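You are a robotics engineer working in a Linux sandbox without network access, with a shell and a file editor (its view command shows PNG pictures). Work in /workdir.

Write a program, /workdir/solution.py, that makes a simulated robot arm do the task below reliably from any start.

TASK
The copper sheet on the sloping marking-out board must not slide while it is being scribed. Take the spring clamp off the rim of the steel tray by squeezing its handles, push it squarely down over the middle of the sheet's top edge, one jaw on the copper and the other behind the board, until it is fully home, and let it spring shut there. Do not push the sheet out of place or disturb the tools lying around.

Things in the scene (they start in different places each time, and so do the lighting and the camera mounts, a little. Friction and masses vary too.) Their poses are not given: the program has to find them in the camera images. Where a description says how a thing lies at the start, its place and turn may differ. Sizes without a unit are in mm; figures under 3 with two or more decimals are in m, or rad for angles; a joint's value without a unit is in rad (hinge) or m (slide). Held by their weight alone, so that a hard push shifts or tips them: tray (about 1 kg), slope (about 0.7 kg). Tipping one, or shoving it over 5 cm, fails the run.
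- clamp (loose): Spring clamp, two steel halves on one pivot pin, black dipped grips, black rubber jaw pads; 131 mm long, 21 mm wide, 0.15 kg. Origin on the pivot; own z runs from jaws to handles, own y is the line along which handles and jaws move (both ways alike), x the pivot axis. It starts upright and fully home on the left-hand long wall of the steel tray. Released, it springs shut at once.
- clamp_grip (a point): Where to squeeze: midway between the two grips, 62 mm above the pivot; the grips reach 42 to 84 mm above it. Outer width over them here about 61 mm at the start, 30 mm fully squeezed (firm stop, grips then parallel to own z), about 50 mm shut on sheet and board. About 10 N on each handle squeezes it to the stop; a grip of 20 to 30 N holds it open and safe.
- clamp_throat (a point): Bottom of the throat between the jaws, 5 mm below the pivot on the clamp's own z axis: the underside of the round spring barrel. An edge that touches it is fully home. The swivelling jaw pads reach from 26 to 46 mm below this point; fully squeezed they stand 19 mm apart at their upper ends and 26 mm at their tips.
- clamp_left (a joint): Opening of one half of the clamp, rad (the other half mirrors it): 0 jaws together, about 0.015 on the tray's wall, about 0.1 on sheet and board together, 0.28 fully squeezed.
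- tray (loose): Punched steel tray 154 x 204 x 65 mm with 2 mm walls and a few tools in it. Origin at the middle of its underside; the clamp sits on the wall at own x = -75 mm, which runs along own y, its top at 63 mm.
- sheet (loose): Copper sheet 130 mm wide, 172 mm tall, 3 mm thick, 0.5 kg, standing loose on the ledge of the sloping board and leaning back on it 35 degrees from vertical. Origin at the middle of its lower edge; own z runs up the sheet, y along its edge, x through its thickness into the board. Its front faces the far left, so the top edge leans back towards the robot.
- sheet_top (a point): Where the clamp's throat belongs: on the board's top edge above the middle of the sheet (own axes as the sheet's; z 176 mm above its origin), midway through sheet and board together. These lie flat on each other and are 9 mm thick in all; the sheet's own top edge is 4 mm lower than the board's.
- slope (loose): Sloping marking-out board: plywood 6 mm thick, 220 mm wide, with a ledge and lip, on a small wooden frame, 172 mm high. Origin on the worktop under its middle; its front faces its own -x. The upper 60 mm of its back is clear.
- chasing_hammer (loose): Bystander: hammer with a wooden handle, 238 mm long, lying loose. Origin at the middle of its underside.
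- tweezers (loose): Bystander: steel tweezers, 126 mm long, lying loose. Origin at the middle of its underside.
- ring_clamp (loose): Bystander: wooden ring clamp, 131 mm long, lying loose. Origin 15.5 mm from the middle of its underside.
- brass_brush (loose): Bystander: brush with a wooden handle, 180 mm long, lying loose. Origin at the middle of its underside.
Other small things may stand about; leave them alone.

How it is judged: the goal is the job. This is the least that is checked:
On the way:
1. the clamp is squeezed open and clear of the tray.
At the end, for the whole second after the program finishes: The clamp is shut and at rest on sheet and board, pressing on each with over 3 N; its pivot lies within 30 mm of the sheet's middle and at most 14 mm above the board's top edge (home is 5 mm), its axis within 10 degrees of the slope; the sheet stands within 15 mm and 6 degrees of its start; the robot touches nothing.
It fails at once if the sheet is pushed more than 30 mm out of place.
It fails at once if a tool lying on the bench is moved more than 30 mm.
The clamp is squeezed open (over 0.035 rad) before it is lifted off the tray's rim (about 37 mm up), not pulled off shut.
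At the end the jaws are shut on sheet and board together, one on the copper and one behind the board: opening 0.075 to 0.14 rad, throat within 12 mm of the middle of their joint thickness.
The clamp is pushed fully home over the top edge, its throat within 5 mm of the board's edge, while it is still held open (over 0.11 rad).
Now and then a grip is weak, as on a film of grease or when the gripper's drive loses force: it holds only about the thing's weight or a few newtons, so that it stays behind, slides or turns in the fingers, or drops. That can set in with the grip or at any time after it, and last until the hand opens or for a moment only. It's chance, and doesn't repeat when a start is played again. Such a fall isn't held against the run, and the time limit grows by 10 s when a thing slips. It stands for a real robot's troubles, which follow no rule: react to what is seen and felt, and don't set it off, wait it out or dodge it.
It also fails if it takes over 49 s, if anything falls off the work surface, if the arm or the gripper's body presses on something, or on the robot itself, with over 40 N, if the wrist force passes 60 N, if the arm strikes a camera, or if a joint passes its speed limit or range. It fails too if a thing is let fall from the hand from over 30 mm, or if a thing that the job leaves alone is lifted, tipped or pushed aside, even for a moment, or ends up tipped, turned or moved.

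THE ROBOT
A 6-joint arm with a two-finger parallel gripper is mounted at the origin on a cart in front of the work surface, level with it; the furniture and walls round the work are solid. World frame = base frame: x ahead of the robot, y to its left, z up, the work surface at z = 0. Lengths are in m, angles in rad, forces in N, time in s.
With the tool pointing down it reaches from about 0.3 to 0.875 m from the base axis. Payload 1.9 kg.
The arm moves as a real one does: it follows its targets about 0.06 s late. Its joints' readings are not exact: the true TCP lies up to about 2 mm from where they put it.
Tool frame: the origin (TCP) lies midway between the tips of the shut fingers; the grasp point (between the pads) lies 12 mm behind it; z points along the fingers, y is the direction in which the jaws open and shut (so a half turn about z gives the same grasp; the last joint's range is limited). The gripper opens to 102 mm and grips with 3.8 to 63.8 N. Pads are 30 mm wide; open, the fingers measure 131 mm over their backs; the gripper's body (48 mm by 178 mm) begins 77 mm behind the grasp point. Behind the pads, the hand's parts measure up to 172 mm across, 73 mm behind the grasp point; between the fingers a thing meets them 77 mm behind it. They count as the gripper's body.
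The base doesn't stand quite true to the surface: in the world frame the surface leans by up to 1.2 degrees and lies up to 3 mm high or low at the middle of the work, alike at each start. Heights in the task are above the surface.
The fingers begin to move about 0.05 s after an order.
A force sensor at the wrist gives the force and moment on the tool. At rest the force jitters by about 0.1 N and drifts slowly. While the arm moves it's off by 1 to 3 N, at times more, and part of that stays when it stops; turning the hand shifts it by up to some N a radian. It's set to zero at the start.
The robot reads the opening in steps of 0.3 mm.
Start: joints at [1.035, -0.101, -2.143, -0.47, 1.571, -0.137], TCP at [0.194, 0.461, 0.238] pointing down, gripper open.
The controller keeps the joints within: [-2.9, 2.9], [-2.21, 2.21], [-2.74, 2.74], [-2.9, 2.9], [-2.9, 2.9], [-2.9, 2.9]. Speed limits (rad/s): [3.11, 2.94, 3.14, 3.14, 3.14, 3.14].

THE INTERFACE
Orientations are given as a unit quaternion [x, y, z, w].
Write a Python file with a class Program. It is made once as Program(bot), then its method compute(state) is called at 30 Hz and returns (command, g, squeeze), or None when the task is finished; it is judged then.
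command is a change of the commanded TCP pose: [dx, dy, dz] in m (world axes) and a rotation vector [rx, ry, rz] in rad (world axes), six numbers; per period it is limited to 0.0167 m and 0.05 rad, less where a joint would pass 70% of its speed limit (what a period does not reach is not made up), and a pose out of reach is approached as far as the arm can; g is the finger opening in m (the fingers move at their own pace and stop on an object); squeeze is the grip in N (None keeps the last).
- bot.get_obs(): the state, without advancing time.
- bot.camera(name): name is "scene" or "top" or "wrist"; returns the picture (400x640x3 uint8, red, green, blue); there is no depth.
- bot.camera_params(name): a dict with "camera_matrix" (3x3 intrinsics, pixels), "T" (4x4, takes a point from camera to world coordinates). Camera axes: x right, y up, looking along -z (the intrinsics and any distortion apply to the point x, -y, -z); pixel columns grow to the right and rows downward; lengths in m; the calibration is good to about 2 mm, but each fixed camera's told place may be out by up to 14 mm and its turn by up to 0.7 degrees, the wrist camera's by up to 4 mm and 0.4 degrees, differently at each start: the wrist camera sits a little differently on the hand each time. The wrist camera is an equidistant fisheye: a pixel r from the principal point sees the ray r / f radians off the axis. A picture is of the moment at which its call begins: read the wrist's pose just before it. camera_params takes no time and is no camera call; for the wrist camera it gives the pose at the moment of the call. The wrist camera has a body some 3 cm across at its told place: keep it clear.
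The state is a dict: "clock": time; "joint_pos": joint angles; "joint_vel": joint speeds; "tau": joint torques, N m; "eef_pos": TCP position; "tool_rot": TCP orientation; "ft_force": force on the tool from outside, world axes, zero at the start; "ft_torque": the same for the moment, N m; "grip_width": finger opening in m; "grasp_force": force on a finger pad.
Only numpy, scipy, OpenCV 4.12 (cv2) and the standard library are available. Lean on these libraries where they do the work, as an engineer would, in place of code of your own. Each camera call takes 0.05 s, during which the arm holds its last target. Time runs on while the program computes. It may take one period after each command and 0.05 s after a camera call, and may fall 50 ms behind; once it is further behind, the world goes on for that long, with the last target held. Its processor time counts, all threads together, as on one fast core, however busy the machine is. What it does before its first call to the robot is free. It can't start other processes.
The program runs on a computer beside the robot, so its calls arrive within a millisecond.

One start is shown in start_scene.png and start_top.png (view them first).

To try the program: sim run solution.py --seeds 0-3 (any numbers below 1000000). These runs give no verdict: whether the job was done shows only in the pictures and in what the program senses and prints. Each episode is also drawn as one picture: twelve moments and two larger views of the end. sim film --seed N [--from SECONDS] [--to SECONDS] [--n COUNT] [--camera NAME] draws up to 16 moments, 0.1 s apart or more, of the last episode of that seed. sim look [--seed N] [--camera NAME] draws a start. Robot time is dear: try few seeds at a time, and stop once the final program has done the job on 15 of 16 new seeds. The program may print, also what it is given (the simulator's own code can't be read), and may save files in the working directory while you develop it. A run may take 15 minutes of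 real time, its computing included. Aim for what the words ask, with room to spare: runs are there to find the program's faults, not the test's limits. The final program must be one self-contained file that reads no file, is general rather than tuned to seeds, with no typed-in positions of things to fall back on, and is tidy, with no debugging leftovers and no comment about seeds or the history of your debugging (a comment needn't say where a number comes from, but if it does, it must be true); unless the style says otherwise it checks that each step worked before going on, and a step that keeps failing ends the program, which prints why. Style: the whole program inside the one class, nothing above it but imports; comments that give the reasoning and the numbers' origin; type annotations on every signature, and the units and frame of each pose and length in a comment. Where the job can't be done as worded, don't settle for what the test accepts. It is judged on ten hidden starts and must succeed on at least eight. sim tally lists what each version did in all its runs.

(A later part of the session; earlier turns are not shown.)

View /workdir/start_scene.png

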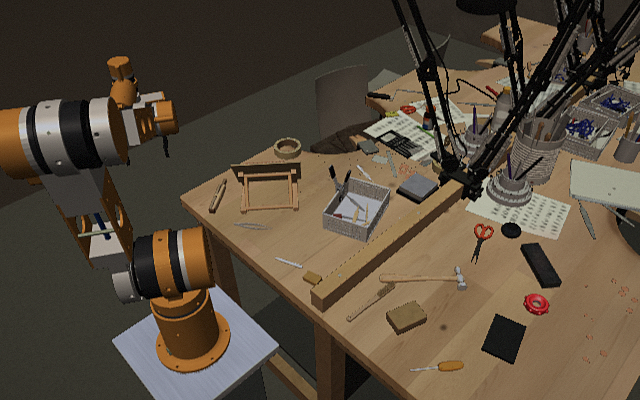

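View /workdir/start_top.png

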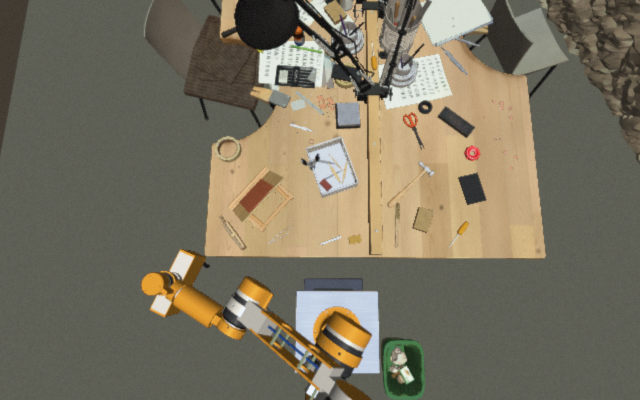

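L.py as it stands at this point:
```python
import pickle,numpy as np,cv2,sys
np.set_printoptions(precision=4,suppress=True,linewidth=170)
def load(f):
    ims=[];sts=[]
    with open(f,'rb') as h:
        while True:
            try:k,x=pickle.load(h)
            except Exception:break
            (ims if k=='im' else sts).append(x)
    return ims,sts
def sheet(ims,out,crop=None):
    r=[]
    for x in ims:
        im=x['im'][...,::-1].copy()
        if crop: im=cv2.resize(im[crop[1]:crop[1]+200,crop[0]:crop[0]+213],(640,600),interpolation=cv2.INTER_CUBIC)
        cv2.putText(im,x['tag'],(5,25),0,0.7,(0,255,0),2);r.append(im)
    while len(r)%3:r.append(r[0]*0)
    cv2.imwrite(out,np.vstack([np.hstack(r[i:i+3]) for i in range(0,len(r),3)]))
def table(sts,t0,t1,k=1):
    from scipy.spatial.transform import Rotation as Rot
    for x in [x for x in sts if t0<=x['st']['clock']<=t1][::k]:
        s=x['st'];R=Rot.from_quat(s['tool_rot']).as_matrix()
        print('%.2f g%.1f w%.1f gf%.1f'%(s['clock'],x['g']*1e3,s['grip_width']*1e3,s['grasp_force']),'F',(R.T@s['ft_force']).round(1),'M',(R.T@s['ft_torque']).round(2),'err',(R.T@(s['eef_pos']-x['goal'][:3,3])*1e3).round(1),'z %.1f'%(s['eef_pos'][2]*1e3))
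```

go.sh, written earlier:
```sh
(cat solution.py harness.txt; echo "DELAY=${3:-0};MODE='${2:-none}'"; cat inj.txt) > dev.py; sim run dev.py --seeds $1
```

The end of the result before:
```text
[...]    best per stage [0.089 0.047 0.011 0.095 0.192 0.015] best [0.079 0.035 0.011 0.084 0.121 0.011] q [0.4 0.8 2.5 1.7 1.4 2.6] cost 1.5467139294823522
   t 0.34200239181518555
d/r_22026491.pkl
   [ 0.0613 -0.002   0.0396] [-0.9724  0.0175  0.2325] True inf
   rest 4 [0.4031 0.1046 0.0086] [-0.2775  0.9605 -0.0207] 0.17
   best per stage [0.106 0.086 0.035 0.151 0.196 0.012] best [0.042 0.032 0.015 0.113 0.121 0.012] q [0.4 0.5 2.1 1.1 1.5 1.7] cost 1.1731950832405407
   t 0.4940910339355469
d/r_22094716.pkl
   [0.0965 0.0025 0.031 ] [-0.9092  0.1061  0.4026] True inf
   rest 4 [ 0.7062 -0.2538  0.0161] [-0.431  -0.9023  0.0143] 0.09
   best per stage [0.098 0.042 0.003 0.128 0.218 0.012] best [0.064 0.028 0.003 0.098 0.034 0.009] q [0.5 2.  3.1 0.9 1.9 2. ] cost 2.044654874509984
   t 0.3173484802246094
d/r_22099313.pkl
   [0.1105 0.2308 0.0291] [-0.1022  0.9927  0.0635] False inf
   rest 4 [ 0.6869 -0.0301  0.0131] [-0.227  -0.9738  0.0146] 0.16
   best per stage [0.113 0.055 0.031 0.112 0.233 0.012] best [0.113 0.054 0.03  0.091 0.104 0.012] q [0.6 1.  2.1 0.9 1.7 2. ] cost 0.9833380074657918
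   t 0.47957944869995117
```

```bash
cd /workdir; bash go.sh 10 weak 1.5; bash go.sh 14 drop 1.6; bash go.sh 15 drop 0.55
```

```text
seed 10: ran (38.18 s, 0.63 s of it while the program computed)
  peaks (forces smoothed over 0.04 s; joint_speed as a share of its limit): {'wrist_N': 6.91, 'joint_speed': 0.53}
  printed:
    /workdir/d/r_22127635.pkl
      3.7 choose 8 cost 0.24 pen 0
      7.2 choose 28 cost 0.67 pen 0
    At 12.7 s: the clamp sprang shut on the way to the board
      rest 4 [0.5257 0.1644 0.009 ] [-0.59    0.8071 -0.0191]
      12.7 choose 1 cost 0.40 pen 0
      12.7 choose 1 cost inf pen 0
      19.9 choose 2 cost 0.15 pen 0
      21.6 fit dark [0.6356 0.0984 0.1051] [ 0.   -0.03  1.  ] 0.0
      21.6 fit dark [0.5176 0.1725 0.0113] [1.   0.   0.03] 0.94
      21.6 fit dark [ 0.5205  0.1932 -0.0059] [0.16 0.97 0.21] 0.4
      21.6 fit dark [ 0.4797  0.2747 -0.0199] [-0.84  0.04  0.55] 0.34
      21.6 choose 16 cost 1.99 pen 0.8
      21.6 choose 16 cost 1.99 pen 0.8
      34.6 choose 8 cost 0.34 pen 0
      36.8 fit red [0.5299 0.3592 0.1681] [-0.57  0.02  0.82] 0.86
      36.8 fit dark [0.5281 0.3603 0.1677] [0.08 0.56 0.82] 0.89
    At 36.8 s the clamp is -4.1 mm off the edge, -1.6 mm from the middle, -0.1 mm across and 4.6 degrees askew
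seed 10 drawn, picture: /workdir/pics/film_28_10.png
1 run
seed 14: ran (29.17 s, 1.44 s of it while the program computed)
  peaks (forces smoothed over 0.04 s; joint_speed as a share of its limit): {'wrist_N': 10.61, 'joint_speed': 0.47}
  printed:
    /workdir/d/r_22135735.pkl
      3.8 choose 8 cost 0.26 pen 0
      6.6 choose 28 cost 0.55 pen 0
    At 11.5 s: the clamp slipped out on the way to the board
      11.5 choose 2 cost 0.30 pen 0
      13.6 fit dark [0.5529 0.1164 0.111 ] [ 0.23 -0.08  0.97] 0.21
      13.6 fit dark [0.4981 0.1494 0.0282] [-0.38 -0.84  0.39] 0.74
      13.6 fit dark [0.4981 0.1494 0.028 ] [-0.38 -0.84  0.39] 0.74
      13.6 fit dark [0.4981 0.1494 0.0282] [-0.38 -0.84  0.39] 0.74
      rest 4 [ 0.7062 -0.2538  0.0161] [-0.431  -0.9023  0.0143]
      13.6 choose 192 cost 2.04 pen 0.125
    At 19.1 s: the fingers met something on the way to the clamp
      19.5 choose 2 cost 0.40 pen 0
      22.7 fit dark [0.5369 0.1106 0.1326] [-0.16  0.06  0.98] 0.23
      22.7 fit dark [0.5114 0.1376 0.0182] [-0.97  0.17  0.16] 0.84
      22.7 fit dark [ 0.5286  0.1394 -0.0068] [-0.06 -0.98  0.17] 0.4
      22.7 fit dark [ 0.5388  0.1848 -0.012 ] [-0.08  0.49  0.87] 0.41
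      rest 4 [ 0.7062 -0.2538  0.0161] [-0.431  -0.9023  0.0143]
      22.7 choose 120 cost 1.76 pen 0.35000000000000003
    Stopped at 27.9 s: the fallen clamp is caught on something
seed 14 drawn, picture: /workdir/pics/film_29_14.png
1 run
seed 15: ran (28.11 s, 1.24 s of it while the program computed)
  peaks (forces smoothed over 0.04 s; joint_speed as a share of its limit): {'wrist_N': 10.34, 'joint_speed': 0.51}
  printed:
    /workdir/d/r_22143060.pkl
      3.6 choose 8 cost 0.22 pen 0
      7.8 choose 28 cost 0.62 pen 0
    At 11.6 s: the clamp slipped out while it was lifted
      11.6 choose 2 cost 0.30 pen 0
      14.7 fit dark [0.5223 0.1642 0.0878] [ 0.02 -0.05  1.  ] 0.13
      14.7 fit dark [0.5425 0.0474 0.0247] [ 0.61 -0.76  0.24] 0.35
      14.7 fit dark [0.5801 0.1212 0.0181] [-0.17 -0.96  0.24] 0.4
      14.7 fit dark [0.5514 0.1153 0.0274] [-0.02  0.99  0.1 ] 0.61
      14.7 choose 16 cost inf pen 0.8
      rest 4 [ 0.687  -0.0301  0.013 ] [-0.2271 -0.9737  0.0148]
      14.7 choose 240 cost 0.98 pen 0.125
      24.2 choose 2 cost 0.32 pen 0
      26.3 fit dark [0.512  0.1527 0.0681] [-0.01 -0.02  1.  ] 0.0
      26.3 fit dark [ 0.8265 -0.0414  0.0098] [-0.4  -0.91 -0.1 ] 0.57
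      26.3 fit dark [ 0.687  -0.0275  0.0251] [-0.01  0.99  0.16] 0.68
      26.3 fit dark [ 0.8262 -0.0187  0.0798] [ 0.15 -0.13 -0.98] 0.28
      26.3 choose 16 cost inf pen 0.8
    Stopped at 26.3 s: the arm cannot take the clamp and reach the board with it
seed 15 drawn, picture: /workdir/pics/film_30_15.png
1 run
```

```bash
cd /workdir; python3 -c "
from L import *
i,s=load('d/r_22135735.pkl');i2,s2=load('d/r_22143060.pkl');sheet(i[9:12]+i2[9:12],'m.png')
table(s,17,18.3,2);print();table(s,25.5,28,3);print();table(s2,21.5,24,3)"; sim film --seed 15 --from 21.8 --to 24.2 --n 8 --camera wrist
```

View /workdir/m.png

View /workdir/pics/part_3_15.png

```text
17.02 g40.0 w40.1 gf0.0 F [-0.6  1.6 -0.1] M [ 0.32  0.16 -0.  ] err [ -0.5   0.5 -17.5] z 99.8
17.08 g40.0 w40.1 gf0.0 F [0.1 0.4 0.2] M [ 0.32  0.16 -0.01] err [ -0.4   0.6 -16.1] z 88.3
17.15 g40.0 w40.1 gf0.0 F [-0.3  0.  -1.4] M [ 0.32  0.17 -0.01] err [ -0.3   0.7 -14.4] z 77.5
17.22 g40.0 w40.1 gf0.0 F [-0.1 -0.1  1. ] M [ 0.32  0.16 -0.  ] err [ -0.2   0.7 -12.3] z 67.7
17.28 g40.0 w40.1 gf0.0 F [0.  0.8 0.6] M [ 0.33  0.16 -0.  ] err [-0.1  0.8 -9.7] z 59.0
17.35 g40.0 w40.1 gf0.0 F [-0.4  0.4  0.6] M [ 0.32  0.16 -0.  ] err [-0.   0.9 -6.7] z 51.8
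17.42 g40.0 w40.1 gf0.0 F [-0.8  0.9  0.2] M [ 0.33  0.16 -0.  ] err [ 0.   1.  -3.3] z 46.4
17.48 g40.0 w40.1 gf0.4 F [-0.5  0.5 -0.3] M [ 0.27  0.09 -0.01] err [-0.1  0.9 -0.5] z 43.4
17.55 g40.0 w40.1 gf0.4 F [-0.4  1.1 -0.2] M [0.15 0.14 0.01] err [-0.4  0.6 -1.4] z 42.6
17.62 g40.0 w40.1 gf0.2 F [-0.1  0.5  0.2] M [ 0.24  0.13 -0.  ] err [-0.8  0.1 -4.6] z 42.9
17.68 g40.0 w40.1 gf0.4 F [-1.1  0.6 -1.5] M [0.3  0.16 0.01] err [-1.3 -0.5 -7.3] z 42.0
17.75 g40.0 w40.1 gf1.4 F [-2.4  2.3 -2.8] M [ 0.2  -0.08 -0.03] err [-1.6 -0.6 -8. ] z 39.2
17.82 g40.0 w40.1 gf3.4 F [-4.1  4.6 -7.5] M [-0.05 -0.39 -0.09] err [0. 0. 0.] z 35.8
17.88 g40.0 w40.1 gf2.2 F [-3.8  1.5 -2.4] M [ 0.32 -0.42 -0.13] err [-0.4  0.3  4. ] z 33.5
17.95 g40.0 w40.1 gf0.3 F [-0.9  0.2  0.6] M [ 0.25  0.05 -0.03] err [-0.3  1.1  6.7] z 34.8
18.02 g40.0 w40.1 gf0.0 F [-0.3 -0.8  0.2] M [ 0.32  0.16 -0.01] err [-0.4  1.5  9.6] z 37.7
18.08 g40.0 w40.1 gf0.0 F [-0.5 -0.8  0.9] M [ 0.31  0.16 -0.  ] err [-0.5  1.5 12. ] z 42.7
18.15 g40.0 w40.1 gf0.0 F [-0.9 -0.7  1. ] M [0.32 0.16 0.  ] err [-0.7  1.2 13.5] z 49.8
18.22 g40.0 w40.1 gf0.0 F [-0.5 -0.7  0.7] M [ 0.32  0.16 -0.  ] err [-0.8  1.  14.8] z 58.4
18.28 g40.0 w40.1 gf0.0 F [0.7 1.3 1.6] M [ 0.32  0.16 -0.  ] err [-0.9  0.9 15.9] z 68.1

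25.51 g50.0 w50.2 gf0.0 F [-0.5 -0.   2. ] M [-0.15 -0.14  0.  ] err [  1.    0.4 -19.5] z 126.9
25.61 g50.0 w50.2 gf0.0 F [0.2 0.2 0.9] M [-0.15 -0.14  0.  ] err [  0.8   0.2 -19. ] z 107.5
25.71 g50.0 w50.2 gf0.0 F [ 0.7 -0.7 -0.6] M [-0.15 -0.14  0.  ] err [  0.6   0.1 -17.5] z 88.3
25.81 g50.0 w50.2 gf0.0 F [ 0.2 -1.1 -0.2] M [-0.15 -0.14 -0.  ] err [  0.3  -0.  -15.2] z 70.2
25.91 g50.0 w50.2 gf0.0 F [ 1.  -0.3  0.8] M [-0.16 -0.13  0.01] err [ -0.   -0.2 -11.9] z 54.1
26.01 g50.0 w50.2 gf0.0 F [-0.5 -0.9  0.7] M [-0.15 -0.15  0.  ] err [-1.  -0.9 -7.4] z 40.4
26.11 g50.0 w50.2 gf0.0 F [-0.2 -0.1 -0.1] M [-0.15 -0.14  0.  ] err [-1.5 -1.1 -2.4] z 31.0
26.21 g50.0 w50.2 gf0.0 F [ 0.3 -0.1  0.7] M [-0.15 -0.14  0.01] err [-1.2 -1.   0.5] z 27.1
26.31 g50.0 w50.2 gf0.0 F [ 0.4  0.3 -0.1] M [-0.15 -0.14 -0.  ] err [ 0.5 -0.2 -4.4] z 28.3
26.41 g50.0 w50.2 gf0.0 F [ 0.5 -0.4 -1. ] M [-0.15 -0.13 -0.  ] err [ 2.1  0.7 -8.3] z 26.9
26.51 g50.0 w50.2 gf0.0 F [-0.9 -0.4  0.4] M [-0.14 -0.14 -0.  ] err [ 1.3  0.2 -6.8] z 20.2
26.61 g50.0 w50.2 gf2.0 F [-0.2  1.8 -5.2] M [-0.77 -0.47  0.09] err [ 0.5  0.1 -3.9] z 13.6
26.71 g50.0 w50.2 gf2.0 F [-1.3  2.8 -4.1] M [-0.82 -0.37  0.08] err [ 0.2  0.3 -0.7] z 9.6
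26.81 g46.3 w50.2 gf1.8 F [-2.   2.2 -2.6] M [-0.74 -0.47  0.08] err [0.1 0.1 0. ] z 8.9
26.91 g34.7 w46.7 gf1.3 F [-1.7  3.6  1.7] M [-0.79 -0.49  0.07] err [ 0.6  0.2 -0.6] z 9.5
27.01 g23.2 w36.3 gf1.3 F [-1.6  3.   1.8] M [-0.76 -0.43  0.06] err [ 0.9  0.  -0.9] z 9.9
27.11 g11.6 w29.1 gf30.9 F [-3.5 -6.6 -6.7] M [ 1.33 -0.75  0.57] err [ 0.9 -1.4 -0.4] z 9.7
27.21 g0.0 w24.6 gf30.6 F [-1.2  3.2 -1.7] M [-0.78 -0.46  0.4 ] err [ 0.9 -0.2 -1. ] z 10.1
27.31 g0.0 w24.2 gf30.0 F [-3.8 -0.  -2.3] M [-0.22 -0.95  0.09] err [ 1.  -0.4 -1. ] z 10.1
27.41 g0.0 w24.2 gf29.8 F [-1.8  2.6 -0.7] M [-0.75 -0.55  0.13] err [0.1 0.4 3.5] z 10.1
27.51 g0.0 w24.2 gf29.6 F [-1.6  1.1  4.1] M [-0.4  -0.66  0.21] err [ 1.2 -0.4 -0.5] z 12.2
27.61 g0.0 w24.2 gf29.2 F [2.5 5.5 7.1] M [-1.11 -0.06  0.21] err [5.1 0.1 4.8] z 12.4
27.71 g0.0 w23.5 gf29.0 F [-0.3  3.7  6.3] M [-0.78 -0.39  0.15] err [ 6.  -0.3  9.1] z 15.6
27.81 g0.0 w6.9 gf30.3 F [-14.4  -2.3   5.7] M [-0.79 -1.87  0.68] err [-1.8 -0.6 -2.7] z 23.8

21.50 g0.0 w15.9 gf30.5 F [ 0.6 -1.8  2.3] M [0.71 0.01 0.02] err [ 2.8 -1.   2.7] z 41.7
21.60 g0.0 w15.9 gf30.4 F [-0.  -0.8  1.3] M [ 0.6  -0.01  0.02] err [ 1.1  1.4 -0.2] z 45.4
21.70 g0.0 w15.9 gf30.4 F [-0.1 -1.1  0.7] M [ 0.6  -0.02  0.02] err [-0.1  3.  -2.3] z 47.9
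21.80 g0.0 w15.9 gf30.5 F [ 0.4 -1.2  1. ] M [ 0.62 -0.01  0.02] err [-0.3  3.7 -3.8] z 48.0
21.90 g0.0 w15.9 gf30.4 F [ 0.7 -0.9  1.1] M [ 0.6  -0.01  0.02] err [-0.5  4.4 -5. ] z 46.5
22.00 g0.0 w15.9 gf30.4 F [-0.4 -0.4  1. ] M [ 0.62 -0.01  0.02] err [-0.1  3.7 -4.5] z 42.2
22.10 g0.0 w15.9 gf30.4 F [-0.1 -1.1  0.8] M [ 0.63 -0.    0.02] err [ 0.3  2.8 -3.7] z 37.1
22.20 g0.0 w15.9 gf30.4 F [-0.2 -1.6  0.8] M [ 0.63 -0.01  0.02] err [ 0.4  2.2 -3. ] z 32.6
22.30 g0.0 w15.9 gf30.4 F [  4.2   5.4 -13. ] M [1.15 0.15 0.24] err [-0.5  0.2  0.4] z 30.1
22.40 g0.0 w15.9 gf30.5 F [-0.3 -0.8  0.8] M [ 0.63 -0.    0.03] err [-0.4 -0.1  1.2] z 30.5
22.50 g0.0 w15.9 gf30.4 F [-0.4 -0.4  0.9] M [ 0.63 -0.01  0.03] err [-0.4 -0.   1. ] z 32.5
22.60 g0.0 w15.9 gf30.4 F [-0.9 -1.   0.9] M [ 0.62 -0.01  0.02] err [-0.4  0.5 -0. ] z 34.5
22.70 g26.2 w17.0 gf2.8 F [ 0.1 -1.2  0.7] M [ 0.6  -0.02  0.03] err [-0.4  1.2 -1.1] z 35.8
22.80 g36.6 w24.9 gf0.0 F [ 0.7 -0.4 -0.2] M [ 0.47 -0.01  0.01] err [-0.4  1.3 -1.1] z 35.8
22.90 g40.0 w34.9 gf0.0 F [ 0.3 -0.4 -0.4] M [ 0.46 -0.02  0.  ] err [-0.4  1.4 -1.2] z 35.9
23.00 g40.0 w39.4 gf0.0 F [ 0.4  0.1 -0.5] M [ 0.44 -0.04  0.01] err [-0.3  1.2  2.6] z 35.7
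23.10 g40.0 w39.8 gf0.0 F [ 0.4 -0.4  1. ] M [ 0.46 -0.02  0.02] err [ 1.7 -0.8 16.3] z 35.9
23.20 g40.0 w40.1 gf0.0 F [0.9 0.1 1.9] M [ 0.49 -0.01  0.01] err [ 2.9 -1.9 20.8] z 47.3
23.30 g40.0 w40.1 gf0.0 F [ 1.7 -2.   1.9] M [ 0.46 -0.03  0.02] err [ 1.3  0.5 11.3] z 66.9
23.40 g40.0 w40.1 gf0.0 F [ 0.4 -0.  -1. ] M [ 0.43 -0.04  0.01] err [-1.   1.9 -0.6] z 81.5
23.50 g40.0 w40.1 gf0.0 F [-0.2 -0.2  0.7] M [ 0.48 -0.06  0.01] err [-1.1 -5.5  9.3] z 82.8
23.60 g40.0 w40.1 gf0.0 F [ 0.  -1.4  1.2] M [ 0.54 -0.03  0.01] err [  0.5 -14.7  22.3] z 89.0
23.70 g40.0 w40.1 gf0.0 F [-1.  -1.1 -1.5] M [ 0.48 -0.04  0.01] err [  0.1 -16.7  26.1] z 111.9
23.80 g40.0 w40.1 gf0.0 F [ 0.8 -1.4 -2.6] M [ 0.42 -0.06  0.01] err [ -0.6 -15.7  25.5] z 142.2
23.90 g40.0 w40.1 gf0.0 F [ 2.  -0.9  1.9] M [ 0.45 -0.02  0.01] err [ -0.3 -14.6  23.6] z 172.7
24.00 g40.0 w40.1 gf0.0 F [ 3.   1.2 -0.4] M [ 0.43 -0.03  0.01] err [ -0.3 -11.6  19.1] z 202.2
picture: /workdir/pics/part_3_15.png
```

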